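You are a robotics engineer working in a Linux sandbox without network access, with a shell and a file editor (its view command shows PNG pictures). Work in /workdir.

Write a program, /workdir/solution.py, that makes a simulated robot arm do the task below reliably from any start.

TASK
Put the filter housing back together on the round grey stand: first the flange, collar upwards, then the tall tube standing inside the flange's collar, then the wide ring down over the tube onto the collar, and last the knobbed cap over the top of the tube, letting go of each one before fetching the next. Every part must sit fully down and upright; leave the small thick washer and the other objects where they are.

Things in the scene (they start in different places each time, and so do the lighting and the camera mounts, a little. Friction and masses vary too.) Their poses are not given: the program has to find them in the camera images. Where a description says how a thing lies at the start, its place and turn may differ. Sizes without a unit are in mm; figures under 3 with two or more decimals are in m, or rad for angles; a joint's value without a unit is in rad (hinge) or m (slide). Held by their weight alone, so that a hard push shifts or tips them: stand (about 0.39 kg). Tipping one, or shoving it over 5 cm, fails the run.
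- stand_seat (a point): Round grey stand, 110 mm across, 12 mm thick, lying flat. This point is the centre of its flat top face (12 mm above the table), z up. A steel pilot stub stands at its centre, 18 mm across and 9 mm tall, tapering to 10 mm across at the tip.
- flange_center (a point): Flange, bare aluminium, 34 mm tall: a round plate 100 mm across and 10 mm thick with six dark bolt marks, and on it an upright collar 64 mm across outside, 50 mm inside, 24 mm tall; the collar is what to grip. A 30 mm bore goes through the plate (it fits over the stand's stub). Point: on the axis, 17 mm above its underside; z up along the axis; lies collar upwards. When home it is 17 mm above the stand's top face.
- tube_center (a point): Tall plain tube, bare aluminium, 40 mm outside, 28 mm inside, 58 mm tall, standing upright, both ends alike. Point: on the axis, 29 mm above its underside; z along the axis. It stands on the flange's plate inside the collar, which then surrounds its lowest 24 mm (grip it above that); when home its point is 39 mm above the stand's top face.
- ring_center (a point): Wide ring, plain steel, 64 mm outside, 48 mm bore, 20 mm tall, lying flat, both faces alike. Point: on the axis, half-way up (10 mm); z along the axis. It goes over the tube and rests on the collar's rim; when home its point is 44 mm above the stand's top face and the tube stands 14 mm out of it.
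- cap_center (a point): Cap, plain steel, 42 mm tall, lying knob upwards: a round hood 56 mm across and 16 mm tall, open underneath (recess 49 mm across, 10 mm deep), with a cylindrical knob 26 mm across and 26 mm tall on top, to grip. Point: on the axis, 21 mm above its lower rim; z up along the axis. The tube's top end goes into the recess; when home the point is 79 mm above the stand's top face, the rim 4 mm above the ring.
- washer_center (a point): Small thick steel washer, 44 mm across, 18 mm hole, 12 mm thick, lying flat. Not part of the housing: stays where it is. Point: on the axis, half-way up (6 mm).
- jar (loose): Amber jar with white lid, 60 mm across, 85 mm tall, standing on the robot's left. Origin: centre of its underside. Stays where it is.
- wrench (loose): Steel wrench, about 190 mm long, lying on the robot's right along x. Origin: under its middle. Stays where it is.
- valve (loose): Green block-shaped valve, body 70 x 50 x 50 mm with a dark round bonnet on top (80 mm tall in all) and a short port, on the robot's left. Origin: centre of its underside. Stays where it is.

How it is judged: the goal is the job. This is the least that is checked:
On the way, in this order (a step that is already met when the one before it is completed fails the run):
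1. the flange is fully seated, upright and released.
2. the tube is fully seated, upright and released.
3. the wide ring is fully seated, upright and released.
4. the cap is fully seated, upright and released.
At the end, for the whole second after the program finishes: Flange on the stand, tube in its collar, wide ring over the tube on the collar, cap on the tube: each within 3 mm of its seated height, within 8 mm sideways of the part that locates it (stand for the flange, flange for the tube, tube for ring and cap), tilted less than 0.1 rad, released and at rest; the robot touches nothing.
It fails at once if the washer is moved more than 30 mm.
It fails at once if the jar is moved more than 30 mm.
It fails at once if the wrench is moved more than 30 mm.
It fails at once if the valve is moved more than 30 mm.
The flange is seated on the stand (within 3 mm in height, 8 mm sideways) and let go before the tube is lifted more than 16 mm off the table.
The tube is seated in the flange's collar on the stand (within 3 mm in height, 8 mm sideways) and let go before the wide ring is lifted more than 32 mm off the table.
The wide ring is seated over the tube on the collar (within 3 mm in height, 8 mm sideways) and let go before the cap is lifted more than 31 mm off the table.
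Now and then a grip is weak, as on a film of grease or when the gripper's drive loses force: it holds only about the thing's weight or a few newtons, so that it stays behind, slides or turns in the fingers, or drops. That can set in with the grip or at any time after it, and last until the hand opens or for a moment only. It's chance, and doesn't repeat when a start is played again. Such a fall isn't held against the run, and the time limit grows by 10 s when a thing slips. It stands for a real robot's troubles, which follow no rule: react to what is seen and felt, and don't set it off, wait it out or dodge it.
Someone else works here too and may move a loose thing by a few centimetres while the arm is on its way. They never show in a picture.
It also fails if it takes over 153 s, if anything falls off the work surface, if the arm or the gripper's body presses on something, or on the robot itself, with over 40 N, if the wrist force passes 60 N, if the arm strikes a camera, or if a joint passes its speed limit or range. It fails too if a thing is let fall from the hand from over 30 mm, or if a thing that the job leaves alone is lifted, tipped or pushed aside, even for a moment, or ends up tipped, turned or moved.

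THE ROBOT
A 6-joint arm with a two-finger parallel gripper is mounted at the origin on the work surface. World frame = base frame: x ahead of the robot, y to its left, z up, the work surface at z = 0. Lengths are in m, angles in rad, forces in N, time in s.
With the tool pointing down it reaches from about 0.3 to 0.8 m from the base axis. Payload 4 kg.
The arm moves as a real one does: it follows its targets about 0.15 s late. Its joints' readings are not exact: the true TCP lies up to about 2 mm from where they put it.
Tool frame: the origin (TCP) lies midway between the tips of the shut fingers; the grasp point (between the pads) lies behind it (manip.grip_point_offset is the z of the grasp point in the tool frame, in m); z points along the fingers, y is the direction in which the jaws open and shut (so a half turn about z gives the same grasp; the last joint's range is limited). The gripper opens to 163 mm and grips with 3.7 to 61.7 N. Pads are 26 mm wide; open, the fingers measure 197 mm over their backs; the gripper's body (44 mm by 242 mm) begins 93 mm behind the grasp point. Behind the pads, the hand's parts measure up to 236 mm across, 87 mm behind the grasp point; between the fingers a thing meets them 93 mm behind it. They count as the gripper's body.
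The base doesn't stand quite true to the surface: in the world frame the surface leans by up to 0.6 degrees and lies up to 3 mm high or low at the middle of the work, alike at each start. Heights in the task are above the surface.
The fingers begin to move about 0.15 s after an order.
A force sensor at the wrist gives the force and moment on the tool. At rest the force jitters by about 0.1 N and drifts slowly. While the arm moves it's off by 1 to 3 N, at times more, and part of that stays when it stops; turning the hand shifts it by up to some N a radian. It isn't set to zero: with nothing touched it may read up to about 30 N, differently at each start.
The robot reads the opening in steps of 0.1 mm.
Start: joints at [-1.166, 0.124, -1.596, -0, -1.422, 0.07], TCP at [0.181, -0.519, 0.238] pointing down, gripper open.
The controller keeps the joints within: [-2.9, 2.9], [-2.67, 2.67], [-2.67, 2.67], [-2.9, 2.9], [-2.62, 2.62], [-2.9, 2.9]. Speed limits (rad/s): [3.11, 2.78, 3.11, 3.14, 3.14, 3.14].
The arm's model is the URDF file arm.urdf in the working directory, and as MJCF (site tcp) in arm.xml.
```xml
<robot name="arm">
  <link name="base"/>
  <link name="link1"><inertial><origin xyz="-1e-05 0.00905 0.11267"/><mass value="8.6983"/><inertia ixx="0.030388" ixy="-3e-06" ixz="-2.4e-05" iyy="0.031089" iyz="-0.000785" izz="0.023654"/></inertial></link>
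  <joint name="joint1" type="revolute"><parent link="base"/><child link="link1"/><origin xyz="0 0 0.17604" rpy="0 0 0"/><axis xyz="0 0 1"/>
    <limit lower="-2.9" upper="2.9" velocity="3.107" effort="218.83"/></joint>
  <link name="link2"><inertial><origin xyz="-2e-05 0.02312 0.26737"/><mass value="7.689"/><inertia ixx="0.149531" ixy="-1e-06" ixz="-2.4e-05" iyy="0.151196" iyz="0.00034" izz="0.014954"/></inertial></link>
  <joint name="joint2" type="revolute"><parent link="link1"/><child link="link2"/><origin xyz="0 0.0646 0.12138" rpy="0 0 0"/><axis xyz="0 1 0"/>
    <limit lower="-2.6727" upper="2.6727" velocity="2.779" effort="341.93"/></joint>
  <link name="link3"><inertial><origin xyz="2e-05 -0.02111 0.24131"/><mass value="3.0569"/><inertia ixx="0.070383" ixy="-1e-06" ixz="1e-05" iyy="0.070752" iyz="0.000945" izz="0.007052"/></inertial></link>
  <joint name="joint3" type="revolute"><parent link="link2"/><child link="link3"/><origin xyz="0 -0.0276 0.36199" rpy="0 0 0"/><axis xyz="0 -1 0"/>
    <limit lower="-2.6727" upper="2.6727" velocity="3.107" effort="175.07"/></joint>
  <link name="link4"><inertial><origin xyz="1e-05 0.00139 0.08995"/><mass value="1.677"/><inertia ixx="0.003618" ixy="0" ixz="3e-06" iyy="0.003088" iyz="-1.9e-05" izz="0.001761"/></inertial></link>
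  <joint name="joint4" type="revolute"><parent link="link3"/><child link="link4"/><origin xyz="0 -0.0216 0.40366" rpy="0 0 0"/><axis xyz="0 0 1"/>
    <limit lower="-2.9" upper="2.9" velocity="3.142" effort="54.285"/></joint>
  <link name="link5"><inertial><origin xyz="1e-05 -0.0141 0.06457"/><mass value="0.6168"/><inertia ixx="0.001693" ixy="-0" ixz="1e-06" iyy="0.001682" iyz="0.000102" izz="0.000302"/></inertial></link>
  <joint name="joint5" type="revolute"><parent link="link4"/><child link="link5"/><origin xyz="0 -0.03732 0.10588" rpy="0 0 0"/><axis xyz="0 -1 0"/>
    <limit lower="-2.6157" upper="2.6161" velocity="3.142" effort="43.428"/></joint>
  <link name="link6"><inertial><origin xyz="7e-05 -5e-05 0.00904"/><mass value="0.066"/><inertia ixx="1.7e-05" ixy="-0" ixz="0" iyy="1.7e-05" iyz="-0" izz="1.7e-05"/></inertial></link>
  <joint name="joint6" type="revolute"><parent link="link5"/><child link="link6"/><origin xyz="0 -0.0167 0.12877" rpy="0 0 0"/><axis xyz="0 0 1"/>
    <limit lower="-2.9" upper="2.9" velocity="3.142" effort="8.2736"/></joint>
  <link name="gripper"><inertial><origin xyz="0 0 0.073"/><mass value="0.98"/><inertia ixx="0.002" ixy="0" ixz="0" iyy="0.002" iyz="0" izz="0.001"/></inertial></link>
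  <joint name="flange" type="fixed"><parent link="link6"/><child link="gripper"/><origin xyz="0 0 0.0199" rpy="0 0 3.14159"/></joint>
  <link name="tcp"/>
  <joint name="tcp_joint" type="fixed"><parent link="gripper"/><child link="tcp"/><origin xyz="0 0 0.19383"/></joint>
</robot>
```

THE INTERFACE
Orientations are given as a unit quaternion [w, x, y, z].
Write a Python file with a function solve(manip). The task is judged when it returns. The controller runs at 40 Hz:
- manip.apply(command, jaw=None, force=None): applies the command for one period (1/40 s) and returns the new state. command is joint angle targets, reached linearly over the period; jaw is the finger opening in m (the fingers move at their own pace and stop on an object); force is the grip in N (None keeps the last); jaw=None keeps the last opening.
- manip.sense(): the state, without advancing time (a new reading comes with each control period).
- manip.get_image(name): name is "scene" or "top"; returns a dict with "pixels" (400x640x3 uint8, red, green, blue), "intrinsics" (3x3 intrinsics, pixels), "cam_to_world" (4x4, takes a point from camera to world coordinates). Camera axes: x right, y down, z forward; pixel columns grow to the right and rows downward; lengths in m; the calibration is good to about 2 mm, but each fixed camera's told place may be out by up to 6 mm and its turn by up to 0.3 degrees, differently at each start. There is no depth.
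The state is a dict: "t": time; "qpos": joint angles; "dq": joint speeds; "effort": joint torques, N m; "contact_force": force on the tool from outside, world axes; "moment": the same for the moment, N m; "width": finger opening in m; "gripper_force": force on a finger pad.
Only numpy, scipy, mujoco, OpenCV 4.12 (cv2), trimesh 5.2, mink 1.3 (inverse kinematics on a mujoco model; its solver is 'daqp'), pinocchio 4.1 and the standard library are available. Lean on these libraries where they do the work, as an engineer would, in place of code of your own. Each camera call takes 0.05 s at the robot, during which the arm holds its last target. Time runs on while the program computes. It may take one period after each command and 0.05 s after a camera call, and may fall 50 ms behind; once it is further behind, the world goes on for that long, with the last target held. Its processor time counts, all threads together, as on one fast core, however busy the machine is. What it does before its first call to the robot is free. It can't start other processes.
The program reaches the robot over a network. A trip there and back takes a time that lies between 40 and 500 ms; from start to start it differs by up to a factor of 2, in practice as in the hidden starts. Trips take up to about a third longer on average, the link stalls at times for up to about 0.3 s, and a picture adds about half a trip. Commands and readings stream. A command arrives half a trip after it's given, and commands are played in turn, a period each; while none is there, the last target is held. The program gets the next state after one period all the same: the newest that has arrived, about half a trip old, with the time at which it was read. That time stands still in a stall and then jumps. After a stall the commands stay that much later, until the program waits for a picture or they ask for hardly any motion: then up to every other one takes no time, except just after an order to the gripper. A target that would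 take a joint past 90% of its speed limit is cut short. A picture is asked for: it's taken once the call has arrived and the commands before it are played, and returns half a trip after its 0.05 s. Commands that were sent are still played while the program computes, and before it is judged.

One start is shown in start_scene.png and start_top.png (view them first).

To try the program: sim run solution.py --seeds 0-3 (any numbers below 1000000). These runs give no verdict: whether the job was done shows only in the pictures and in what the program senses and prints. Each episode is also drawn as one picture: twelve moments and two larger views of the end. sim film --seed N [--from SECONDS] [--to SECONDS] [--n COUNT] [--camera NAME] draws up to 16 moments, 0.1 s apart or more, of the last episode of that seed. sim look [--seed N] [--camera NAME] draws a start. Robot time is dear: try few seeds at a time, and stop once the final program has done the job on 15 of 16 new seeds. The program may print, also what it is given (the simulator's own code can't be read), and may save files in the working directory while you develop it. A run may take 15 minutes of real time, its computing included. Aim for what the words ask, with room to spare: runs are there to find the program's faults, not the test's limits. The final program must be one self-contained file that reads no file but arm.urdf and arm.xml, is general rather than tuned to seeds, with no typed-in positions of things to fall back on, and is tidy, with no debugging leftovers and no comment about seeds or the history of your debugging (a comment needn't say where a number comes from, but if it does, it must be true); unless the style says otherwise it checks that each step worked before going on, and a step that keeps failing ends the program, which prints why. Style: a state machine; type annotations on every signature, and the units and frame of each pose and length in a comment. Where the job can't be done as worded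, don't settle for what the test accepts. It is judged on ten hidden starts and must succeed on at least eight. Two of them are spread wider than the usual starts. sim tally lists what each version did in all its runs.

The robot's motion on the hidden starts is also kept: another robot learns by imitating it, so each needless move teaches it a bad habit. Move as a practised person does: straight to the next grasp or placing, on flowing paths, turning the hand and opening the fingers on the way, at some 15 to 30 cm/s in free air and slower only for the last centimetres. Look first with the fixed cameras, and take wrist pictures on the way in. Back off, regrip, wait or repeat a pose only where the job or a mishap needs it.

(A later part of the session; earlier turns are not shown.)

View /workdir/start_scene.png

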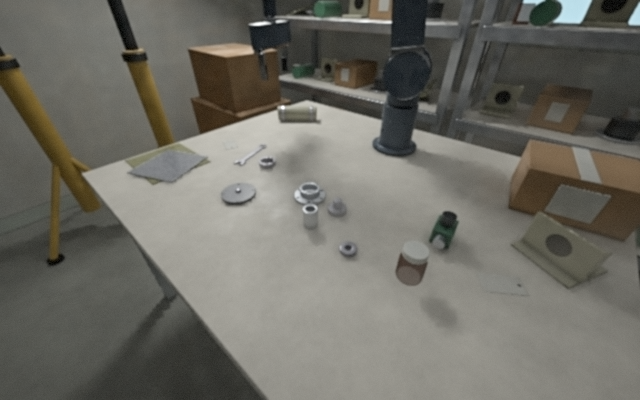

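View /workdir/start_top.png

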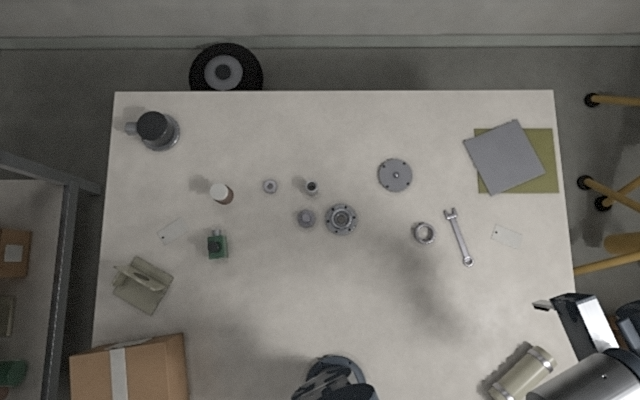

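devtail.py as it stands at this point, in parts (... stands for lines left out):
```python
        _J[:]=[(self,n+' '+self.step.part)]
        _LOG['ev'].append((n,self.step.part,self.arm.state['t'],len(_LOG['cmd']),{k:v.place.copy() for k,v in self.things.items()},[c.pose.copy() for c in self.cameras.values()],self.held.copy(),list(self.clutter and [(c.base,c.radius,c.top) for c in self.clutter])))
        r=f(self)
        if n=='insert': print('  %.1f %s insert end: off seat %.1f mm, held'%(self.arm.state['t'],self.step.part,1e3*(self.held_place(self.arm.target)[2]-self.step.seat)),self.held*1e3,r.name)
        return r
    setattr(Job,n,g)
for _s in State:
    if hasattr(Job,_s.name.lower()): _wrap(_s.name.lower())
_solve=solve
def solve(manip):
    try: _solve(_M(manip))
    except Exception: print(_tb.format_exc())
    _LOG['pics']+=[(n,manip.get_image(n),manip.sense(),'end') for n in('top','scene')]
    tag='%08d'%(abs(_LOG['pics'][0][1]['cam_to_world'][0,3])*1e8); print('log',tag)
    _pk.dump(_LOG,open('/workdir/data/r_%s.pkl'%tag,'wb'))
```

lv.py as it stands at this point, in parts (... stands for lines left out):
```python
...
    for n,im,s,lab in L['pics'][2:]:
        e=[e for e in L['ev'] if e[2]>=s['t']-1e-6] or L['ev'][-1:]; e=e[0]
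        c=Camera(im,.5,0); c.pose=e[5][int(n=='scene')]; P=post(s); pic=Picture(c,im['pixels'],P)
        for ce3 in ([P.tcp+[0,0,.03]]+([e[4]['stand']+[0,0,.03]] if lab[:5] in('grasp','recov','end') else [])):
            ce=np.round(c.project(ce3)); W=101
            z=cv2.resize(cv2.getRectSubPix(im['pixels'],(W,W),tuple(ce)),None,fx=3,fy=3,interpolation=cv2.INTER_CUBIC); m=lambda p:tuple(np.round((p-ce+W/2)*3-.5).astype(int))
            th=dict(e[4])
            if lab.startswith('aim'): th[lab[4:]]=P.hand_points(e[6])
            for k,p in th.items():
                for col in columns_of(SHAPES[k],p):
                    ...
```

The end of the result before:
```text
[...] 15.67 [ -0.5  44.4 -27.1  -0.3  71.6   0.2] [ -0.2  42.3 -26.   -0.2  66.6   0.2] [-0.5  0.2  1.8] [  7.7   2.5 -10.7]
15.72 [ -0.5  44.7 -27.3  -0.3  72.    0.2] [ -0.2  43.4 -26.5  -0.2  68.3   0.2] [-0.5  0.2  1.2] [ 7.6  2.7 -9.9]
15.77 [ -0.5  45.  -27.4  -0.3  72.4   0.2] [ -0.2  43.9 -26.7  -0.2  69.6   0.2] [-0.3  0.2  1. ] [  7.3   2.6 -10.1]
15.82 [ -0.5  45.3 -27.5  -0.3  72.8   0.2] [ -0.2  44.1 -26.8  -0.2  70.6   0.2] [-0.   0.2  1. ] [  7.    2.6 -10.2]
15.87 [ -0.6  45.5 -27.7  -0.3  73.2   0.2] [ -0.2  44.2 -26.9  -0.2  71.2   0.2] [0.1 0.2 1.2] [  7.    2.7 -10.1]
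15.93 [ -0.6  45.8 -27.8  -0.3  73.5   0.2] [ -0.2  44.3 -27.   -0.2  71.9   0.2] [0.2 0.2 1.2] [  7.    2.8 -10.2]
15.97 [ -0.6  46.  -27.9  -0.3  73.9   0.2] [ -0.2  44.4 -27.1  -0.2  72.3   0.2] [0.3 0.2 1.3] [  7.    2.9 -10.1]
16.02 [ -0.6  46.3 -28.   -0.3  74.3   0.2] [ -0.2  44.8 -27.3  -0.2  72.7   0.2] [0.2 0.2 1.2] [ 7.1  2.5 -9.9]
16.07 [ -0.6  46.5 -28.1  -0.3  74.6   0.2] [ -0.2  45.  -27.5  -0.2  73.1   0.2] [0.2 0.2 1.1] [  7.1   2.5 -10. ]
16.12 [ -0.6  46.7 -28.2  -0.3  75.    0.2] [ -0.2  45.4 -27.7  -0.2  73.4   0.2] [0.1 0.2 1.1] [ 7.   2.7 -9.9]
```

```bash
cd /workdir; python - <<'E'
s=open('solution.py').read()
def cut(a,b,new):
    global s
    i=s.index(a); j=s.index(b,i) if b else len(s); s=s[:i]+new+s[j:]
def rep(a,b):
    global s
    assert a in s,a
    s=s.replace(a,b)
rep("HOVER = 0.016  # m, gap above a part or the stack at which the last look is taken",
"SQUEEZE = 0.014  # m, how much narrower than a part the fingers are told to close\nHOVER = 0.018  # m, gap above a part or the stack at which the last look is taken\nTOUCH = 4.0  # N, rise in the upward force that counts as a touch")
rep("TURN_RATE = 1.3  # rad/s\n","TURN_RATE = 1.3  # rad/s\nLEAN = np.radians(45)  # rad, most that the hand leans to stand a fallen part up\n")
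rep("BODY_REACH = 0.121  # half the body's length\n","")
cut("@dataclass(frozen=True)\nclass Shape","SHAPES = {",'''Solid = tuple[float, float, float, float]  # m: outer radius, bore radius, bottom, top


@dataclass(frozen=True)
class Shape:
    """A body of revolution. Lengths in m, heights along its axis from its underside."""

    solids: tuple[Solid, ...]
    marks: tuple[int, float] = (0, 0.0)  # number of dark marks on the first solid, and their radius
    backdrop: tuple[Solid, ...] = ()  # other things on the same axis, which show beside it or hide it

    @property
    def radius(self) -> float:
        """Largest radius (m)."""
        return max(solid[0] for solid in self.solids)

    @property
    def height(self) -> float:
        """Full height (m)."""
        return max(solid[3] for solid in self.solids)

    def raised(self, by: float) -> tuple[Solid, ...]:
        """Its solids, moved up the axis (m)."""
        return tuple((outer, bore, bottom + by, top + by) for outer, bore, bottom, top in self.solids)


''')
cut("@dataclass(frozen=True)\nclass Pose","@dataclass(frozen=True)\nclass Posture",'''def tool_rotations(angles: Array) -> Array:
    """Tool frame to table frame, for one or more pairs of yaw and lean (rad) as in Pose."""
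    return Rotation.from_euler("ZYX", np.insert(angles, 2, np.pi, axis=-1)).as_matrix()


@dataclass(frozen=True)
class Pose:
    """A pose of the hand. A path is an array with the five numbers of a pose in each row."""

    position: Array  # m, the TCP
    yaw: float  # rad, heading of the tool's x axis; the jaws close across it
    lean: float = 0.0  # rad, how far the wrist leans towards that heading; 0 points straight down

    def row(self) -> Array:
        """x, y, z (m), yaw, lean (rad)."""
        return np.array([*self.position, self.yaw, self.lean])

    def rotation(self) -> Array:
        """Tool frame to table frame."""
        return tool_rotations(self.row()[3:])

    def at_height(self, z: float) -> Pose:
        """The same pose with the TCP at height z (m)."""
        return Pose(np.array([*self.position[:2], z]), self.yaw, self.lean)

    def wrist_turn(self) -> float:
        """The yaw (rad) counted from the arm's own heading; the last joint makes this turn."""
        return self.yaw - bearing(self.position)


''')
rep("def flat_distance(",'''def bearing(vector: Array) -> float:
    """The angle (rad) of a vector from x, seen from above."""
    return float(np.arctan2(vector[1], vector[0]))


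def ease(t: Array) -> Array:
    """Goes from 0 to 1 with t, starting and ending gently."""
    t = np.clip(t, 0, 1)
    return 3 * t ** 2 - 2 * t ** 3


def flat_distance(''')
rep("float(np.arctan2(start.rotation[1, 0], start.rotation[0, 0])))","bearing(start.rotation[:, 0]))")
cut("    def follow(self","# ---------------------------------------------------------------------------- the cameras",'''    def follow(self, path: Array, speeds: Array | float, jaw: float | None = None,
               trouble: Callable[[], bool] | None = None) -> bool:
        """Runs along a path of closely spaced poses, no faster than `speeds` (m/s).

        It starts and ends at rest. On `trouble` it brakes along the path and returns False.
        """
        points = path * [1, 1, 1, 0.03, 0.03]  # a turn counts as a short way, so that it takes time too
        steps = np.maximum(np.linalg.norm(np.diff(points, axis=0), axis=1), 1e-7)
        along = np.concatenate([[0], np.cumsum(steps)])
        bend = np.linalg.norm(np.gradient(np.gradient(points, along, axis=0), along, axis=0), axis=1)
        turn = np.linalg.norm(np.gradient(path[:, 3:], along, axis=0) * [1, 2], axis=1)
        limit = np.minimum.reduce([np.broadcast_to(speeds, along.shape),
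                                   np.sqrt(1.5 * ACCELERATION / (bend + 1e-6)), TURN_RATE / (turn + 1e-6)])
        limit[[0, -1]] = 0
        gain = 2 * ACCELERATION * along
        rising = np.minimum.accumulate(limit ** 2 - gain) + gain
        falling = np.minimum.accumulate((limit ** 2 + gain)[::-1])[::-1] - gain
        speed = np.sqrt(np.maximum(np.minimum(rising, falling), 1e-12))
        times = np.concatenate([[0], np.cumsum(2 * steps / (speed[1:] + speed[:-1]))])
        ticks = np.arange(-2, times[-1] / PERIOD + 3) * PERIOD
        plan = uniform_filter1d(np.interp(ticks, times, along), 5, mode="nearest")
        clock, rate, good = 0.0, 1.0, True
        while clock < len(plan) - 1 and rate > 0:
            clock += rate
            here = np.interp(clock, np.arange(len(plan)), plan)
            row = np.array([np.interp(here, along, column) for column in path.T])
            self.send(Pose(row[:3], *row[3:]), jaw)
            jaw = None
            good = good and not (trouble and trouble())
            rate -= 0 if good else 0.125
        return good

    def move(self, goal: Pose, speed: float, jaw: float | None = None,
             trouble: Callable[[], bool] | None = None) -> bool:
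        """Goes straight to a pose, as `follow` does."""
        return self.follow(np.linspace(self.target.row(), goal.row(), 40), speed, jaw, trouble)

    def lower(self, gate: float, floor: float, trouble: Callable[[], bool]) -> Array | None:
        """Lowers the hand until what it holds touches, and gives the wrench (N, N m) of that touch.

        It slows down at the TCP heights `gate`, which it passes only when on its line, and `floor`,
        where the touch is due (m). Gives None on `trouble`, or with no touch 4 mm below `floor`.
        """
        start, speed = self.target, 0.0
        readings = [self.wrench()]
        for _ in range(round(8 / PERIOD)):
            z, real = self.target.position[2], self.posture().tcp
            if len(readings) < 6:
                readings.append(self.wrench())
            load = self.wrench() - np.median(readings, axis=0)
            if load[2] > TOUCH:
                self.send(start.at_height(real[2]))
                return load
            if trouble() or real[2] < floor - 0.004:
                break
            wanted = min(np.interp(abs(z - gate), [0.0015, 0.007], [0.016, 0.06]),
                         np.interp(z - floor, [0.0, 0.001, 0.008], [0.005, 0.008, 0.06]))
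            speed = min(wanted, speed + 0.5 * ACCELERATION * PERIOD)
            # The readings come late and the arm is stiff, so the target may not run far ahead of them.
            lowest = max(real[2] - 0.012, min(real[2], floor) - 0.0015)
            if real[2] > gate - 0.001:
                on_line = flat_distance(real, start.position) < 0.0012 or real[2] < gate + 0.001
                lowest = max(lowest, gate - 0.004 if on_line else gate + 0.002)
            self.send(start.at_height(min(z, max(z - speed * PERIOD, lowest))))
        return None


''')
cut("def render(","@dataclass(frozen=True)\nclass Match",'''def render(camera: Camera, shape: Shape, place: Array, axis: Array) -> tuple[Array, Array, Array]:
    """Draws a shape at a place (m), along a unit axis, as shading patterns of unknown strength.

    Returns the pixels in and around it, the patterns' fine detail there (pixels x patterns), and
    which of the pixels are in it.
    """
    fine, margin, bevel = 3, 3, 0.001  # rays per pixel each way; pixels around it; m
    turn = Rotation.align_vectors([axis], [UP])[0].as_matrix()  # shape's frame to table frame
    rims = np.vstack([column.points() for column in columns_of(shape, np.zeros(3))])
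    corners = camera.project(place + rims @ turn.T)
    low = np.floor(corners.min(0)).astype(int) - 2 * margin
    size = np.ceil(corners.max(0)).astype(int) + 2 * margin + 1 - low
    u, v = np.meshgrid(*(start + (np.arange(count * fine) + 0.5) / fine - 0.5
                         for start, count in zip(low, size)))
    rays = np.dstack([u, v, np.ones_like(u)]) @ (turn.T @ camera.pose[:3, :3] @ np.linalg.inv(camera.intrinsics)).T
    eye = (camera.eye - place) @ turn
    starts = (eye + rays * ((place - camera.eye) @ camera.pose[:3, 2])).astype(np.float32)
    rays = rays.astype(np.float32)
    # In the shape's frame a ray is at x + iy = xy + t * run and z = z0 + t * climb.
    xy, z0 = starts[..., 0] + 1j * starts[..., 1], starts[..., 2]
    run, climb = rays[..., 0] + 1j * rays[..., 1], rays[..., 2] + np.float32(1e-9)
    a, b, c = np.abs(run) ** 2 + 1e-9, (xy * run.conj()).real, np.abs(xy) ** 2
    depth = np.full(u.shape, np.inf, np.float32)
    face = np.zeros(u.shape, np.int8)
    faces = [(False, False)]  # for each: whether it is a wall, and whether it is the shape's own
    edges = []  # radius and height of the rims that face the camera
    for k, (outer, bore, bottom, top) in enumerate(shape.solids + shape.backdrop):
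        end = top if eye[2] > top else bottom
        t = (end - z0) / climb
        radius = np.abs(xy + run * t)
        hits = [(t, (radius < outer) & (radius >= bore), False)]
        for wall, side in ((outer, -1), (bore, 1))[:2 if bore else 1]:
            room = b * b - a * (c - wall ** 2)
            t = (side * np.sqrt(np.maximum(room, 0)) - b) / a
            hits.append((t, (room > 0) & (z0 + climb * t > bottom) & (z0 + climb * t < top), True))
            edges.append((wall, end))
        for t, hit, is_wall in hits:
            hit &= t < depth
            depth[hit], face[hit] = t[hit], len(faces)
            faces.append((is_wall, k < len(shape.solids)))
    depth = np.where(face > 0, depth, np.clip(-z0 / climb, -1, 1))
    spot, height = xy + run * depth, z0 + climb * depth
    radius = np.abs(spot)
    around = spot / (radius + 1e-9)
    regions = [((face > 0) & (np.hypot(radius - rim, height - end) < bevel), [1]) for rim, end in edges]
    if axis[2] > 0.9:
        regions.append(((face == 0) * np.exp(-np.abs(radius - shape.radius) / 0.006), []))  # shade at its foot
        face[(face == 0) & (radius < shape.solids[0][1])] = len(faces)  # the floor of the bore
        faces.append((False, True))
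    regions += [(face == k, [1] if is_wall else []) for k, (is_wall, _) in enumerate(faces) if k]
    count, circle = shape.marks
    if count:
        regions.append(((face == 1) * np.exp(-0.5 * ((radius - circle) / 0.0025) ** 2), range(count, 25, count)))
    patterns = [np.array([own for _, own in faces])[face]]
    for region, orders in (item for item in regions if item[0].any()):
        patterns.append(region)
        for order in orders:
            wave = region * around ** order * (0.6 if order == 1 else 1.0)
            patterns += [wave.real, wave.imag]
    patterns = np.dstack([cv2.resize(pattern.astype(np.float32), size, interpolation=cv2.INTER_AREA)
                          for pattern in patterns])
    inside = patterns[..., 0] > 0.5
    disc = cv2.getStructuringElement(cv2.MORPH_ELLIPSE, (2 * margin + 1, 2 * margin + 1))
    window = cv2.dilate(inside.astype(np.uint8), disc) > 0
    detail = fine_detail(patterns, float(np.hypot(LENS_BLUR, camera.smoothing)))
    return np.argwhere(window)[:, ::-1] + low, detail[window][:, 1:], inside[window]


class Template:
    """A shape's look in one picture, to be tried at small offsets from the place it was drawn at."""

    def __init__(self, picture: Picture, shape: Shape, place: Array, axis: Array, others: Iterable[Column]) -> None:
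        self.camera = camera = picture.camera
        self.middle = place + shape.height / 2 * axis
        self.pixels, self.patterns, self.inside = render(camera, shape, place, axis)
        hidden = np.zeros_like(picture.robot)
        for column in others:
            overhead = column.base[2] > self.middle[2]
            nearer = flat_distance(column.base, camera.eye) < flat_distance(self.middle, camera.eye)
            if overhead or (nearer and column.top > place[2] + 0.001):
                cv2.fillConvexPoly(hidden, camera.outline(column.points()), 1)
        self.hidden = cv2.dilate(hidden, np.ones((3, 3), np.uint8)) | picture.robot
        self.detail = np.where(self.hidden, np.float32(0), picture.detail)

    def shifts(self, offsets: Array) -> Array:
        """The moves in the image (pixels) that go with offsets (m)."""
        return self.camera.project(self.middle + offsets) - self.camera.project(self.middle)

    def in_view(self, offset: Array) -> Array:
        """Which of its pixels nothing hides, at an offset (m)."""
        return sample(self.hidden, (self.pixels + self.shifts(offset))[None], cv2.INTER_NEAREST)[0] == 0

    def scores(self, offsets: Array, use: Array | slice = slice(None)) -> Array:
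        """The share of the picture's detail in the pixels `use` that the shape explains, at offsets (m)."""
        patterns = self.patterns[use].astype(float)
        gram = patterns.T @ patterns + 0.02 * np.eye(patterns.shape[1])
        basis = np.linalg.solve(np.linalg.cholesky(gram), patterns.T).astype(np.float32)
        pixels = self.pixels[use].astype(np.float32) + self.shifts(offsets).astype(np.float32)[:, None]
        seen = sample(self.detail, pixels, cv2.INTER_CUBIC if len(offsets) < 200 else cv2.INTER_LINEAR)
        return ((seen @ basis.T) ** 2).sum(1) / ((seen ** 2).sum(1) + len(patterns) * DETAIL_NOISE ** 2)


''')
cut("@dataclass(frozen=True)\nclass Match","def peaks(",'''@dataclass(frozen=True)
class Match:
    """Where a shape was found."""

    place: Array  # m
    axis: Array  # unit vector from its underside to its top
    score: float  # 0 to 1, the share of the detail there that it explains
    views: int  # number of pictures that show enough of it


def best_of(matches: Iterable[Match]) -> Match:
    """The match with the highest score."""
    return max(matches, key=lambda match: match.score)


def fit(pictures: list[Picture], shape: Shape, guess: Array, offsets: Array,
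        others: Iterable[Column] = (), axis: Array = UP) -> Match:
    """Finds a shape at one of the `offsets` (m) from a guess (m), and refines that on the level."""
    templates = [Template(picture, shape, guess, axis, others) for picture in pictures]
    best = offsets[np.argmax(sum(template.scores(offsets) for template in templates))]
    if np.linalg.norm(best) > 0.015:
        return fit(pictures, shape, guess + best, square_grid(0.004, 0.002), others, axis)
    usable = [(template, use) for template in templates
              if (use := template.in_view(best))[template.inside].mean() > 0.4]
    if not usable:
        return Match(guess, axis, 0.0, 0)
    for grid in (square_grid(0.003, 0.001), square_grid(0.0008, 0.0002)):
        scores = np.mean([template.scores(best + grid, use) for template, use in usable], axis=0)
        best = best + grid[np.argmax(scores)]
    return Match(guess + best, axis, float(scores.max()), len(usable))


''')
rep("def tint_map(",'''def changed_places(before: Picture, now: Picture, others: list[Column], count: int) -> list[Array]:
    """Places (m) on the table, clear of the others, where an overhead picture shows something new."""
    new = np.minimum(np.abs(now.detail), np.abs(now.detail - before.detail)) * (now.robot == 0)
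    level = sample(np.minimum(new, 0.3), now.camera.project(MAP + 0.02 * UP)) * free_map(others, 0.006)
    return peaks(cv2.GaussianBlur(level, (0, 0), 6), count)


def find_fallen(pictures: list[Picture], shape: Shape, site: Array, others: list[Column]) -> Match:
    """Finds a shape lying on its side near a place (m) on the table."""
    (wide, _, _, shoulder), (narrow, _, _, end) = shape.solids[0], shape.solids[-1]
    droop = np.arctan2(wide - narrow, end - shoulder)  # a narrow top end sinks to the table
    middle_height = wide * np.cos(droop) + (shoulder - shape.height / 2) * np.sin(droop)

    def attempt(middle: Array, angle: float, reach: float) -> Match:
        axis = np.cos(droop) * heading(angle) - np.sin(droop) * UP
        place = np.array([*middle[:2], middle_height]) - shape.height / 2 * axis
        return fit(pictures, shape, place, square_grid(reach, 0.003), others, axis)

    best = best_of(attempt(site, angle, 0.024) for angle in np.radians(np.arange(0, 360 if droop else 180, 20)))
    for change in np.radians([10, 5, 2.5]):
        middle = best.place + shape.height / 2 * best.axis
        best = best_of([best, *(attempt(middle, bearing(best.axis) + side * change, 0.003) for side in (-1, 1))])
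    return best


def tint_map(''')
cut("def hand_gap(","# ---------------------------------------------------------------------------- the job",'''def hand_hull(width: float) -> Array:
    """Points (m, tool frame) on the outside of the hand, with the fingers `width` (m) apart."""
    across = [side * (width / 2 + out) for side in (-1, 1) for out in (0, FINGER_THICKNESS)]
    fingers = itertools.product((-FINGER_HALF_WIDTH, 0, FINGER_HALF_WIDTH), across, (0, -0.05))
    body = itertools.product(BODY_BOX[0], np.linspace(*BODY_BOX[1], 9), (-BODY_CLEAR, -0.15))
    return np.array([*fingers, *body])


def clearance(path: Array, hull: Array, obstacles: list[Column], headroom: float) -> Array:
    """The sideways gap (m) between the obstacles and points (m, tool frame) at each pose of a path.

    What passes over an obstacle by `headroom` (m) is clear of it.
    """
    points = path[:, None, :3] + hull @ tool_rotations(path[:, 3:]).transpose(0, 2, 1)
    gaps = np.full(points.shape[:2], 1.0)
    for column in obstacles:
        low = points[..., 2] < column.top + headroom
        gaps[low] = np.minimum(gaps[low], flat_distance(points[low], column.base) - column.radius)
    return gaps.min(1)


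def crowding(path: Array, width: float, obstacles: list[Column]) -> Array:
    """A cost for each pose of a path that grows as the hand, `width` (m) open, nears an obstacle."""
    return (np.maximum(0.022 - clearance(path, hand_hull(width), obstacles, 0.005), 0) / 0.007) ** 2


def choose_yaw(place: Array, width: float, obstacles: list[Column], eye: Array, now: Pose) -> float:
    """The yaw (rad) for the TCP at a place (m), with the fingers `width` (m) apart.

    It keeps them clear of obstacles, leaves the camera at `eye` (m) a view between them, and turns
    the wrist little from `now`.
    """
    turns = np.radians(np.arange(-135, 136, 5))
    yaws = bearing(place) + turns
    blocking = np.maximum(np.abs(np.sin(yaws - bearing(eye - place))) - 0.35, 0)
    turning = np.abs(turns - now.wrist_turn()) + np.abs(yaws - now.yaw) + np.abs(turns)
    poses = np.array([Pose(place, yaw).row() for yaw in yaws])
    return float(yaws[np.argmin(crowding(poses, width, obstacles) + 3 * blocking ** 2 + 0.1 * turning)])


def plan_arc(start: Pose, rise: float, goal: Pose, hull: Array, obstacles: list[Column]) -> tuple[Array, Array]:
    """The lowest arc to `goal` that keeps a hull (m, tool frame) clear of the obstacles.

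    It first goes straight up by `rise` (m), and arrives from above. Returns a path and speeds (m/s).
    """
    first, last = start.at_height(start.position[2] + rise).row(), goal.row()
    t = np.linspace(0, 1, 80)
    span = float(flat_distance(first, last))
    bow = min(0.025 + 0.12 * span, 0.5 * span + 0.002)
    arc = first + np.outer(ease(t), last - first)
    level = arc[:, 2].copy()
    sinking = not rise and first[2] > last[2] + bow  # no need to go up first
    for extra in np.arange(0, 0.2, 0.012):
        leave = extra + (0 if sinking else bow + 0.3 * max(last[2] - first[2], 0))
        arc[:, 2] = level + 3 * (1 - t) ** 2 * t * leave + 3 * (1 - t) * t ** 2 * (extra + bow)
        gap = clearance(arc, hull, obstacles, 0.012)
        wanted = np.minimum(gap[0] + 0.2 * flat_distance(arc, first), gap[-1] + 0.2 * flat_distance(arc, last))
        if (gap >= np.minimum(wanted - 0.003, 0.015)).all():
            break
    lift = np.linspace(start.row(), first, int(rise / 0.002), endpoint=False)
    speeds = np.concatenate([np.linspace(NEAR_SPEED, 2 * NEAR_SPEED, len(lift)), np.full(len(arc), FREE_SPEED)])
    return np.vstack([lift, arc]), speeds


def free_spot(near: Array, radius: float, obstacles: list[Column]) -> Array:
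    """The place (m) on the table nearest to `near` that has room for a part of that radius (m)."""
    reach = flat_distance(MAP, np.zeros(3))
    spots = MAP[(free_map(obstacles, radius + 0.045) > 0) & (reach > 0.40) & (reach < 0.68)
                & (np.abs(MAP[..., 1]) < 0.3)]
    return spots[np.argmin(flat_distance(spots, near))]


''')
cut("class State(","    def add_thing(",'''class State(enum.Enum):
    """What the robot does next."""

    SURVEY = enum.auto()  # find everything on the table
    APPROACH = enum.auto()  # go above the part and see that it is still there
    REACH = enum.auto()  # go down around it
    GRIP = enum.auto()  # close the fingers; check the grip, and that the last part is home
    CARRY = enum.auto()  # bring the part above the stack and see that the stack is still there
    INSERT = enum.auto()  # lower it until it touches
    RELEASE = enum.auto()  # let go
    FINISH = enum.auto()  # lift off and see that the last part is home
    RECOVER = enum.auto()  # find a part anew after a mishap
    STAND_UP = enum.auto()  # pick up a fallen part and turn it upright
    PUT_DOWN = enum.auto()  # set the held part on the table, to grip it afresh
    DONE = enum.auto()


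@dataclass
class Thing:
    """What is known of one of the SHAPES."""

    place: Array  # m
    pictures: list[Picture] = field(default_factory=list)  # pictures that show it at that place
    axis: Array = field(default_factory=UP.copy)  # unit vector from its underside to its top

    def columns(self, shape: Shape) -> list[Column]:
        """The room it takes."""
        if self.axis[2] > 0.9:
            return columns_of(shape, self.place)
        middle = self.place + shape.height / 2 * self.axis
        return [Column(middle * [1, 1, 0], np.hypot(shape.radius, shape.height / 2), middle[2] + shape.radius)]


class Job:
    """The state machine. Each state is a method that acts, checks, and returns the next state."""

    SEEN = 0.35  # score from which a match is believed
    SURE = 0.48  # score from which a match is believed against what was expected

    def __init__(self, manip: Any) -> None:
        self.manip = manip
        self.arm = Arm(manip)
        shots = [manip.get_image(name) for name in ("top", "scene")]
        self.cameras = {"top": Camera(shots[0], 0.3, 0.0), "scene": Camera(shots[1], 0.5, 13.0)}
        self.calibration = Calibration(list(self.cameras.values()))
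        self.first_look = [Picture(camera, shot["pixels"], self.arm.posture())
                           for camera, shot in zip(self.cameras.values(), shots)]
        self.things: dict[str, Thing] = {}
        self.clutter: list[Column] = []  # the jar, the valve and the wrench
        self.index = 0  # of the step in hand
        self.checked = 0  # number of parts that have been seen to be home
        self.mishaps = [0] * len(STEPS)
        self.jams = 0  # with the present grip
        self.held = np.zeros(3)  # m, tool frame: the centre of the held part's underside
        self.held_width = 0.0  # m, its width between the fingers

    @property
    def step(self) -> Step:
        """The step in hand."""
        return STEPS[self.index]

    def run(self) -> None:
        """Runs the states until the job is done."""
        actions = {State.SURVEY: self.survey, State.APPROACH: self.approach, State.REACH: self.reach,
                   State.GRIP: self.grip, State.CARRY: self.carry, State.INSERT: self.insert,
                   State.RELEASE: self.release, State.FINISH: self.finish, State.RECOVER: self.recover,
                   State.STAND_UP: self.stand_up, State.PUT_DOWN: self.put_down}
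        state = State.SURVEY
        while state is not State.DONE:
            state = actions[state]()

    def report(self, what: str) -> None:
        """Prints something that happened to the part in hand."""
        print(f"{self.arm.state['t']:.1f} s, {self.step.part}: {what}")

    def mishap(self, what: str, then: State) -> State:
        """Notes what went wrong and gives the state to go on with, unless the step keeps going wrong."""
        self.report(what)
        self.mishaps[self.index] += 1
        if self.mishaps[self.index] > MAX_TRIES:
            raise Failure(f"the {self.step.part} keeps going wrong; last, {what}")
        return then

    # ---- looking

    def look(self, name: str) -> Picture:
        """Takes a picture."""
        rgb = self.manip.get_image(name)["pixels"]
        self.arm.state = self.manip.sense()
        return Picture(self.cameras[name], rgb, self.arm.posture())

    def obstacles(self, *but: str) -> list[Column]:
        """The room taken by everything but the named things."""
        return self.clutter + [column for name, thing in self.things.items() if name not in but
                               for column in thing.columns(SHAPES[name])]

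    @staticmethod
    def below(step: Step) -> dict[str, float]:
        """The things on the stack before a step, with the heights (m) of their undersides."""
        return {"stand": 0.0} | {done.part: done.seat for done in STEPS[:STEPS.index(step)]}

    def stack_solids(self, step: Step, zero: float) -> tuple[Solid, ...]:
        """The solids of the stack before a step, their heights counted from `zero` (m)."""
        return sum((SHAPES[name].raised(seat - zero) for name, seat in self.below(step).items()), ())

''')
cut("    def track(self","def solve(",'''    def track(self, picture: Picture, shape: Shape, place: Array, others: list[Column]) -> Match:
        """Looks for a shape at its place (m) or, if someone has moved it, a few centimetres away."""
        here = fit([picture], shape, place, square_grid(0.002, 0.002), others)
        offsets = square_grid(0.060, 0.004)
        for column in others:
            if column.base[2] < place[2] + 0.005:
                offsets = offsets[flat_distance(place + offsets, column.base) > 0.7 * (column.radius + shape.radius)]
        near = fit([picture], shape, place, np.vstack([np.zeros(3), offsets]), others)
        return near if near.score > max(self.SURE, here.score + 0.1) else here

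    def fit_on_stack(self, step: Step, pictures: list[Picture], guess: Array, reach: float) -> Match:
        """Fits a step's part on the stack, within `reach` (m) sideways of a guess (m)."""
        shape = replace(SHAPES[step.part], backdrop=self.stack_solids(step, guess[2]))
        others = self.obstacles(step.part, *self.below(step))
        return fit(pictures, shape, guess, square_grid(reach, 0.002), others)

    def seen_home(self, step: Step, pictures: list[Picture]) -> bool:
        """Checks that a part that was seated by touch is still there, and sharpens its place."""
        thing = self.things[step.part]
        match = self.fit_on_stack(step, pictures, thing.place, 0.002)
        if match.views and match.score < self.SEEN:
            return False
        thing.place = thing.place + (match.place - thing.place) * 0.25 * match.views
        self.checked = STEPS.index(step) + 1
        return True

    def find_again(self, pictures: list[Picture]) -> Match:
        """Looks everywhere for the part in hand: on the table, on the stack, or on its side."""
        step, shape = self.step, SHAPES[self.step.part]
        others, centre = self.obstacles(step.part), self.things[step.onto].place * [1, 1, 0]
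        sites = changed_places(self.first_look[0], pictures[0], others, 3)
        matches = [fit(pictures, shape, site, square_grid(0.020, 0.002), others)
                   for site in sites + likely_places(pictures[0], shape, others, 3)]
        if step.part != "flange":
            matches += [find_fallen(pictures, shape, site, others) for site in sites]
        matches.append(self.fit_on_stack(step, pictures, centre + step.seat * UP, 0.004))
        matches += [fit(pictures, shape, centre + height * UP, square_grid(0.036, 0.002),
                        self.obstacles(step.part, *self.below(step)))
                    for height in ((step.seat + step.entry) / 2, step.entry)]
        return max(matches, key=lambda match: match.score * (1.0 if match.views == 2 else 0.8))

    # ---- moving

    def travel(self, goal: Pose, jaw: float) -> None:
        """Takes the empty hand up and out of where it is, to a pose, opening to `jaw` (m) on the way."""
        rise = self.way_out()
        path, speeds = plan_arc(self.arm.target, rise, goal, hand_hull(max(jaw, self.arm.state["width"])),
                                self.obstacles())
        self.arm.follow(path, speeds, jaw, jaw_from=self.arm.target.position[2] + rise)

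    def haul(self, goal: Pose) -> bool:
        """Takes the held part up and over to a pose; False if it slips out."""
        shape = SHAPES[self.step.part]
        rim = self.held + shape.radius * heading(np.linspace(0, 2 * np.pi, 12, endpoint=False))
        hull = np.vstack([hand_hull(self.held_width), rim, self.held])
        rise = max(self.way_out(self.step.part, hang=self.held[2]), 0.010)
        return self.arm.follow(*plan_arc(self.arm.target, rise, goal, hull, self.obstacles(self.step.part)),
                               trouble=self.lost)

    def way_out(self, *but: str, hang: float = 0.0) -> float:
        """How far (m) the hand, with what hangs `hang` (m) below it, must rise to be over what is under it."""
        tcp = self.arm.target.position
        tops = [column.top for column in self.obstacles(*but) if flat_distance(column.base, tcp) < 0.04]
        return max(max(tops, default=0.0) + 0.006 + hang - tcp[2], 0.0)

    def close_on(self, width: float) -> None:
        """Tells the fingers to close on something `width` (m) wide."""
        self.held_width, self.jams = width, 0
        self.arm.send(self.arm.target, jaw=width - SQUEEZE)

    def firm(self) -> bool:
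        """Whether the fingers press on something of the expected width."""
        state = self.arm.state
        return state["gripper_force"] > 0.7 * GRIP_FORCE and abs(state["width"] - self.held_width) < 0.004

    def lost(self) -> bool:
        """Whether the fingers have closed further than the part would let them."""
        return self.arm.state["width"] < self.held_width - 0.006

    def let_go(self) -> None:
        """Opens the fingers a little and waits until they are off the part."""
        self.arm.send(self.arm.target, jaw=self.held_width + RELEASE_ROOM)
        if not self.arm.wait(lambda: self.arm.state["width"] > self.held_width + 0.003, 3.0):
            raise Failure("the fingers do not open")

    def holding_at(self, place: Array, yaw: float, lean: float = 0.0) -> Pose:
        """The pose of that yaw and lean (rad) in which the held part is at a place (m)."""
        return Pose(place - tool_rotations(np.array([yaw, lean])) @ self.held, yaw, lean)

    def over_stack(self, yaw: float, height: float) -> Pose:
        """The pose of that yaw (rad) that holds the part over its seat, at a height (m)."""
        return self.holding_at(np.array([*self.things[self.step.onto].place[:2], height]), yaw)

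    def next_step(self) -> State:
        """Goes on after a part is on the stack."""
        if self.step is STEPS[-1]:
            return State.FINISH
        self.index += 1
        return State.APPROACH

    # ---- the states

    def survey(self) -> State:
        """Finds everything, and brings the two cameras into agreement."""
        top, scene = self.first_look
        self.clutter = find_jar_and_valve(top, scene)
        for name, slack in (("stand", 0.028), ("flange", 0.012)):
            self.add_thing(name, find_marked(top, SHAPES[name], self.obstacles()), slack, 0.15)
        names = ["tube", "ring", "cap", "washer"]
        matches = find_together(top, scene, [SHAPES[name] for name in names], self.obstacles())
        for name, match in zip(names, matches):
            self.add_thing(name, match, 0.002, 0.4)
        self.clutter += find_wrench(top, self.obstacles())
        return State.APPROACH

    def approach(self) -> State:
        """Goes above the part and looks whether someone has moved it meanwhile."""
        step, thing, shape = self.step, self.things[self.step.part], SHAPES[self.step.part]
        jaw = step.width + JAW_ROOM
        yaw = choose_yaw(thing.place + step.grip * UP, jaw, self.obstacles(step.part),
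                         self.cameras["scene"].eye, self.arm.target)
        self.travel(Pose(thing.place + (shape.height + HOVER) * UP, yaw), jaw)
        picture = self.look("scene")
        if not self.index:
            self.calibration.add_hand(picture, 0.8)
            self.recalibrate()
        self.refit(step.part)
        match = self.track(picture, shape, thing.place, self.obstacles(step.part))
        if match.views and match.score < self.SEEN:
            return self.mishap("it is no longer where it was", State.RECOVER)
        moved = flat_distance(match.place, thing.place) > 0.006
        if moved:
            self.report("it has been moved")
        if moved or not thing.pictures:
            thing.place, thing.pictures = match.place, [picture]
        return State.REACH

    def reach(self) -> State:
        """Brings the open fingers down around the part, lining up with it first."""
        step, arm, start = self.step, self.arm, self.arm.target
        grip = self.things[step.part].place + step.grip * UP
        goal, miss = Pose(grip, start.yaw), float(flat_distance(grip, start.position))
        jaw, others = step.width + JAW_ROOM, self.obstacles(step.part)
        if miss > 0.008 and crowding(goal.row()[None], jaw, others)[0] > 1:
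            goal = Pose(grip, choose_yaw(grip, jaw, others, self.cameras["scene"].eye, start))
        t = np.linspace(0, 1, 60)
        path = start.row() + np.outer(ease(t / min(0.35 + 10 * miss, 0.7)), goal.row() - start.row())
        path[:, 2] = start.position[2] + (grip[2] - start.position[2]) * t ** (1 + 100 * miss)
        unloaded = arm.wrench()[2]
        if not arm.follow(path, NEAR_SPEED, trouble=lambda: arm.wrench()[2] - unloaded > 2.5 * TOUCH):
            arm.move(arm.target.at_height(start.position[2]), NEAR_SPEED)
            return self.mishap("the fingers met something on the way down", State.RECOVER)
        return State.GRIP

    def grip(self) -> State:
        """Closes the fingers. Meanwhile the cameras look at the hand and at the stack."""
        step, thing, arm = self.step, self.things[self.step.part], self.arm
        self.close_on(step.width)
        arm.settle(0.002)
        pictures = [self.look("top"), self.look("scene")]
        for picture in pictures:
            self.calibration.add_hand(picture, 0.4)
        self.recalibrate()
        self.refit(step.part)
        if not self.index:
            self.refit("stand")
        if self.checked < self.index and not self.seen_home(STEPS[self.index - 1], pictures):
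            self.let_go()
            self.index -= 1
            return self.mishap("it is not to be seen on the stack", State.RECOVER)
        arm.wait(lambda: self.firm() or self.lost(), 0.8)
        if abs(arm.state["width"] - step.width) > 0.004:
            return self.mishap(f"the fingers closed to {arm.state['width'] * 1000:.0f} mm", State.RECOVER)
        if not self.firm():
            self.let_go()
            return self.mishap("the grip is weak", State.GRIP)
        # The jaws centre the part between them, but not along the pads.
        offset = thing.place - arm.posture().tcp
        self.held = np.array([np.clip(offset @ heading(arm.target.yaw), -0.01, 0.01), 0.0, -offset[2]])
        return State.CARRY

    def carry(self) -> State:
        """Brings the part above the stack, and looks whether someone has moved that meanwhile."""
        step, arm, below = self.step, self.arm, self.below(self.step)
        others = self.obstacles(step.part, *below)
        yaw = choose_yaw(self.over_stack(0.0, step.seat).position, step.width + RELEASE_ROOM, others,
                         self.cameras["scene"].eye, arm.target)
        if not self.haul(self.over_stack(yaw, step.entry + HOVER)):
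            return self.mishap("it slipped out of the fingers", State.RECOVER)
        picture = self.look("scene")
        others += columns_of(SHAPES[step.part], picture.posture.hand_points(self.held))
        base = self.things["stand"].place
        shift = self.track(picture, Shape(self.stack_solids(step, 0.0)), base, others).place - base
        if np.linalg.norm(shift) > 0.008:
            self.report("the stand has been moved")
            for name in below:
                self.things[name] = Thing(self.things[name].place + shift)
            arm.move(self.over_stack(yaw, step.entry + HOVER), NEAR_SPEED)
        return State.INSERT

    def insert(self) -> State:
        """Lowers the part until it touches, and tells from the height whether it is home or caught."""
        step, arm = self.step, self.arm
        seat, entry = step.seat + self.held[2], step.entry + self.held[2]  # m, TCP heights
        load = arm.lower(entry, seat, self.lost)
        if self.lost():
            return self.mishap("it slipped out of the fingers", State.RECOVER)
        if load is None:
            return self.mishap("it met nothing where its seat should be", State.RECOVER)
        height = arm.target.position[2]
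        if height < entry - 0.004:
            return State.RELEASE
        # It is either caught on the rim, or home already after sliding down in the fingers.
        pictures, place = [self.look("scene")], self.things[step.onto].place * [1, 1, 0]
        home, caught = (self.fit_on_stack(step, pictures, place + z * UP, 0.0) for z in (step.seat, step.entry))
        if height - seat < SHAPES[step.part].height - step.grip and home.score > max(caught.score, self.SURE):
            return State.RELEASE
        self.jams += 1
        if self.jams > 2:
            return self.mishap("it will not go on", State.PUT_DOWN)
        # The moment tells on which side it rests on the rim, and so which way it is off.
        moment = load[3:] + WRIST_TO_TCP * np.cross(UP, load[:3])
        contact = heading(bearing(np.cross(UP, moment)))
        nudge = 0.0035 * (-contact if step.goes_inside else contact)
        self.things[step.onto].place = self.things[step.onto].place + nudge
        self.held[2] = height - step.entry
        arm.move(arm.target.at_height(height + 0.006), NEAR_SPEED)
        arm.move(self.over_stack(arm.target.yaw, step.entry + 0.006), NEAR_SPEED)
        arm.settle(0.001)
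        return self.mishap("it caught on the rim", State.INSERT)

    def release(self) -> State:
        """Lets go of the seated part."""
        place = self.arm.posture().hand_points(self.held)
        self.things[self.step.part] = Thing(np.array([*place[:2], self.step.seat]))
        self.let_go()
        return self.next_step()

    def finish(self) -> State:
        """Lifts the hand off and checks the last part."""
        arm = self.arm
        if self.checked < len(STEPS):
            arm.move(arm.target.at_height(arm.target.position[2] + self.way_out() + 0.04), 2 * NEAR_SPEED)
            if not self.seen_home(self.step, [self.look("scene")]):
                return self.mishap("it is not to be seen on the stack", State.RECOVER)
        return State.DONE

    def recover(self) -> State:
        """Finds the part anew: first where it was last, then with the arm drawn out of the view."""
        step, arm, shape = self.step, self.arm, SHAPES[self.step.part]
        last = self.things[step.part].place
        self.let_go()
        pictures = [self.look("top"), self.look("scene")]
        match = fit(pictures, shape, last, square_grid(0.014, 0.002), self.obstacles(step.part))
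        if last[2] > 0.001 or match.score < self.SURE:
            for angle, reach in ((bearing(arm.target.position), 0.31), (-0.9, 0.45)):
                self.travel(Pose(reach * heading(angle) + 0.17 * UP, angle), step.width + JAW_ROOM)
                pictures = [self.look("top"), self.look("scene")]
                match = self.find_again(pictures)
                if match.score > self.SURE and match.views == 2:
                    break
        if match.score < self.SEEN:
            raise Failure(f"the {step.part} is lost")
        self.things[step.part] = Thing(match.place, pictures, match.axis)
        if match.axis[2] < 0.9:
            self.report("it lies on its side")
            return State.STAND_UP
        if abs(match.place[2] - step.seat) < 0.001:
            self.report("it is home")
            self.checked = self.index + 1
            return self.next_step()
        return State.APPROACH

    def stand_up(self) -> State:
        """Grips a fallen part with the hand leaning towards its top, lifts it and leans the other way."""
        step, arm, thing = self.step, self.arm, self.things[self.step.part]
        shape, others = SHAPES[step.part], self.obstacles(step.part)
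        radius, _, bottom, top = shape.solids[0]
        middle = thing.place + (bottom + top) / 2 * thing.axis  # m, of its widest stretch
        options = []
        for axis in (thing.axis, -thing.axis)[:2 if len(shape.solids) == 1 else 1]:
            for side in (1, -1):
                yaw = bearing(middle) + (bearing(side * axis) - bearing(middle) + np.pi) % (2 * np.pi) - np.pi
                pose = Pose(middle, yaw, side * LEAN)
                pose = replace(pose, position=middle + 0.006 * pose.rotation()[:, 2])
                cost = crowding(pose.row()[None], 2 * radius + JAW_ROOM, others)[0] + abs(pose.wrist_turn())
                if abs(pose.wrist_turn()) <= np.pi / 2:
                    options.append((cost, pose, axis))
        _, pose, axis = min(options, key=lambda option: option[0])
        if clearance(pose.row()[None], hand_hull(2 * radius + RELEASE_ROOM), others, 0.0)[0] < -0.004:
            raise Failure(f"the {step.part} lies where the hand cannot get at it")
        self.travel(pose.at_height(middle[2] + radius + HOVER + 0.01), 2 * radius + JAW_ROOM)
        match = fit([self.look("scene")], shape, thing.place, square_grid(0.012, 0.002), others, thing.axis)
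        if match.views and (match.score < self.SEEN or flat_distance(match.place, thing.place) > 0.010):
            return self.mishap("it has rolled on", State.RECOVER)
        arm.move(pose, NEAR_SPEED / 2)
        self.close_on(2 * radius)
        arm.wait(lambda: self.firm() or self.lost(), 1.5)
        if not self.firm():
            return self.mishap("the fingers missed it", State.RECOVER)
        self.held = (middle - (bottom + top) / 2 * axis - pose.position) @ pose.rotation()
        arm.move(pose.at_height(pose.position[2] + 0.06), NEAR_SPEED, trouble=self.lost)
        arm.move(replace(arm.target, lean=-pose.lean), NEAR_SPEED, trouble=self.lost)
        # A part that drooped is not quite upright now; it will land on its rim and settle.
        self.held = self.held + radius * abs(axis[2]) * -UP @ arm.target.rotation()
        return State.PUT_DOWN

    def put_down(self) -> State:
        """Sets the held part on a free spot of the table and lets go."""
        step, arm, shape = self.step, self.arm, SHAPES[self.step.part]
        others = self.obstacles(step.part)
        spot = free_spot(arm.target.position, shape.radius, others)
        poses = [self.holding_at(spot, bearing(spot) + turn, arm.target.lean)
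                 for turn in np.radians(np.arange(-90, 91, 15))]
        costs = crowding(np.array([pose.row() for pose in poses]), self.held_width + RELEASE_ROOM, others)
        pose = poses[np.argmin(costs + [abs(pose.yaw - arm.target.yaw) for pose in poses])]
        floor = pose.position[2]
        if self.lost() or not self.haul(pose.at_height(floor + HOVER)):
            return self.mishap("it slipped out of the fingers", State.RECOVER)
        arm.settle(0.002)
        arm.lower(floor + 0.003, floor, self.lost)
        self.things[step.part] = Thing(spot)
        self.let_go()
        return State.APPROACH


''')
rep("from dataclasses import dataclass, field","from dataclasses import dataclass, field, replace")
rep('''               trouble: Callable[[], bool] | None = None) -> bool:
        """Runs along a path of closely spaced poses, no faster than `speeds` (m/s).

        It starts and ends at rest. On `trouble` it brakes along the path and returns False.''','''               trouble: Callable[[], bool] | None = None, jaw_from: float = 0.0) -> bool:
        """Runs along a path of closely spaced poses, no faster than `speeds` (m/s), from rest to rest.

        The opening `jaw` (m) is ordered once the path has risen to `jaw_from` (m). On `trouble` it
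        brakes along the path and returns False.''')
rep('''            self.send(Pose(row[:3], *row[3:]), jaw)
            jaw = None
''','''            due = row[2] >= jaw_from - 0.002 or clock > len(plan) / 2
            self.send(Pose(row[:3], *row[3:]), jaw if due else None)
            jaw = None if due else jaw
''')
rep('''    def move(self, goal: Pose, speed: float, jaw: float | None = None,
             trouble: Callable[[], bool] | None = None) -> bool:''','''    def move(self, goal: Pose, speed: float, trouble: Callable[[], bool] | None = None) -> bool:''')
rep("40), speed, jaw, trouble)","40), speed, trouble=trouble)")
open('solution.py','w').write(s)
s=open('devtail.py').read()
s=s.replace("self.held_place(self.arm.target)[2]","self.arm.target.position[2]-self.held[2]")
s=s.replace("_solve=solve","""_tr=Job.track
def _t(self,p,sh,pl,o):
    m=_tr(self,p,sh,pl,o); _S.append('%s %d/%d d%.1f'%(_J[0][1][:3],100*m.score,m.views,1e3*flat_distance(m.place,pl))); return m
Job.track=_t; _S=[]
_fs=Job.fit_on_stack
def _f(self,st,p,g,r):
    m=_fs(self,st,p,g,r); _S.append('HOME %s %d/%d d%.1f'%(st.part[:2],100*m.score,m.views,1e3*flat_distance(m.place,g))); return m
Job.fit_on_stack=_f
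_solve=solve""").replace("print('log',tag)","print(' | '.join(_S)); print('log',tag)")
s=s.replace("if n=='insert': print('  %.1f %s insert end: off seat %.1f mm, held'%(self.arm.state['t'],self.step.part,1e3*(self.arm.target.position[2]-self.held[2]-self.step.seat)),self.held*1e3,r.name)","if n=='insert': _S.append('z%.1f x%.1f'%(1e3*(self.arm.target.position[2]-self.held[2]-self.step.seat),self.held[0]*1e3))")
open('devtail.py','w').write(s)
s=open('lv.py').read()
s=s.replace("lab.startswith('aim'): th[lab[4:]]","lab[:5] in('carry','inser'): th[lab.split()[1]]").replace("lab[:5] in('grasp','recov','end')","lab[:4] in('grip','reco','end')")
open('lv.py','w').write(s)
E
export OPENBLAS_NUM_THREADS=1; python off.py | awk '{print $2,$3,$4,$5,$6,$7,$8,$9,$NF}' | column -c 200 | head -40; ./dev.sh 0-3
```

```text
seed 0: ran (32.03 s, 1.07 s of it while the program computed)
  peaks : {'wrist_N': 11.15, 'joint_speed': 0.46}
    The housing is together.
    app 54/1 d1.1 | car 57/1 d1.0 | z-0.0 x-3.5 | app 56/1 d2.0 | HOME fl 72/2 d1.3 | car 65/1 d1.8 | z-0.2 x-0.7 | app 50/1 d2.4 | HOME tu 67/1 d1.3 | car 70/1 d1.4 | z-0.1 x-0.1 | app 71/1 d1.5 | HOME ri 61/2 d1.1 | car 69/1 d0.8 | z-0.0 x0.3 | HOME ca 74/1 d1.6
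    log 37791715
seed 1: ran (36.14 s, 1.16 s of it while the program computed)
  peaks : {'wrist_N': 12.85, 'joint_speed': 0.29}
    The housing is together.
    app 58/1 d0.8 | car 64/1 d2.4 | z-0.1 x-3.0 | app 61/1 d1.8 | HOME fl 72/2 d0.2 | car 63/1 d1.8 | z-0.0 x-0.3 | app 68/1 d0.6 | HOME tu 74/2 d0.8 | car 65/1 d1.5 | z-0.1 x-0.7 | app 63/1 d0.7 | HOME ri 71/2 d1.0 | car 64/1 d1.0 | z0.0 x0.7 | HOME ca 73/1 d1.8
    log 36052855
seed 2: ran (32.59 s, 0.78 s of it while the program computed)
  peaks : {'wrist_N': 14.86, 'joint_speed': 0.26}; upsets: ['flange was moved 19 mm at 3.8 s']
    4.6 s, flange: it has been moved
    The housing is together.
    app 55/1 d19.0 | car 64/1 d2.0 | z-0.0 x-4.1 | app 46/1 d0.2 | HOME fl 72/1 d1.2 | car 67/1 d0.3 | z0.0 x-0.1 | app 52/1 d0.2 | HOME tu 58/1 d1.8 | car 62/1 d0.4 | z0.1 x-0.5 | app 72/1 d1.4 | HOME ri 0/0 d0.0 | car 64/1 d0.9 | z-0.0 x-1.7 | HOME ca 69/1 d1.8
    log 37198699
seed 3: ran (34.8 s, 1.14 s of it while the program computed)
  peaks : {'wrist_N': 28.26, 'joint_speed': 0.29}; upsets: ['flange was moved 25 mm at 2.9 s']
    4.1 s, flange: it has been moved
    6.2 s, flange: it slipped out of the fingers
    The housing is together.
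    app 53/1 d25.7 | app 58/1 d0.2 | car 59/1 d1.2 | z-0.0 x0.5 | app 70/1 d0.2 | HOME fl 69/2 d1.4 | car 65/1 d1.5 | z-0.1 x-1.4 | app 72/1 d0.6 | HOME tu 85/1 d1.3 | car 63/1 d2.3 | z-0.1 x0.3 | app 74/1 d0.9 | HOME ri 70/2 d0.9 | car 65/1 d0.8 | HOME ca 66/1 d1.8 | HOME ca 0/0 d0.0 | z6.3 x0.1 | HOME ca 71/1 d1.2
    log 38502195
4 run
bash: column: command not found
```

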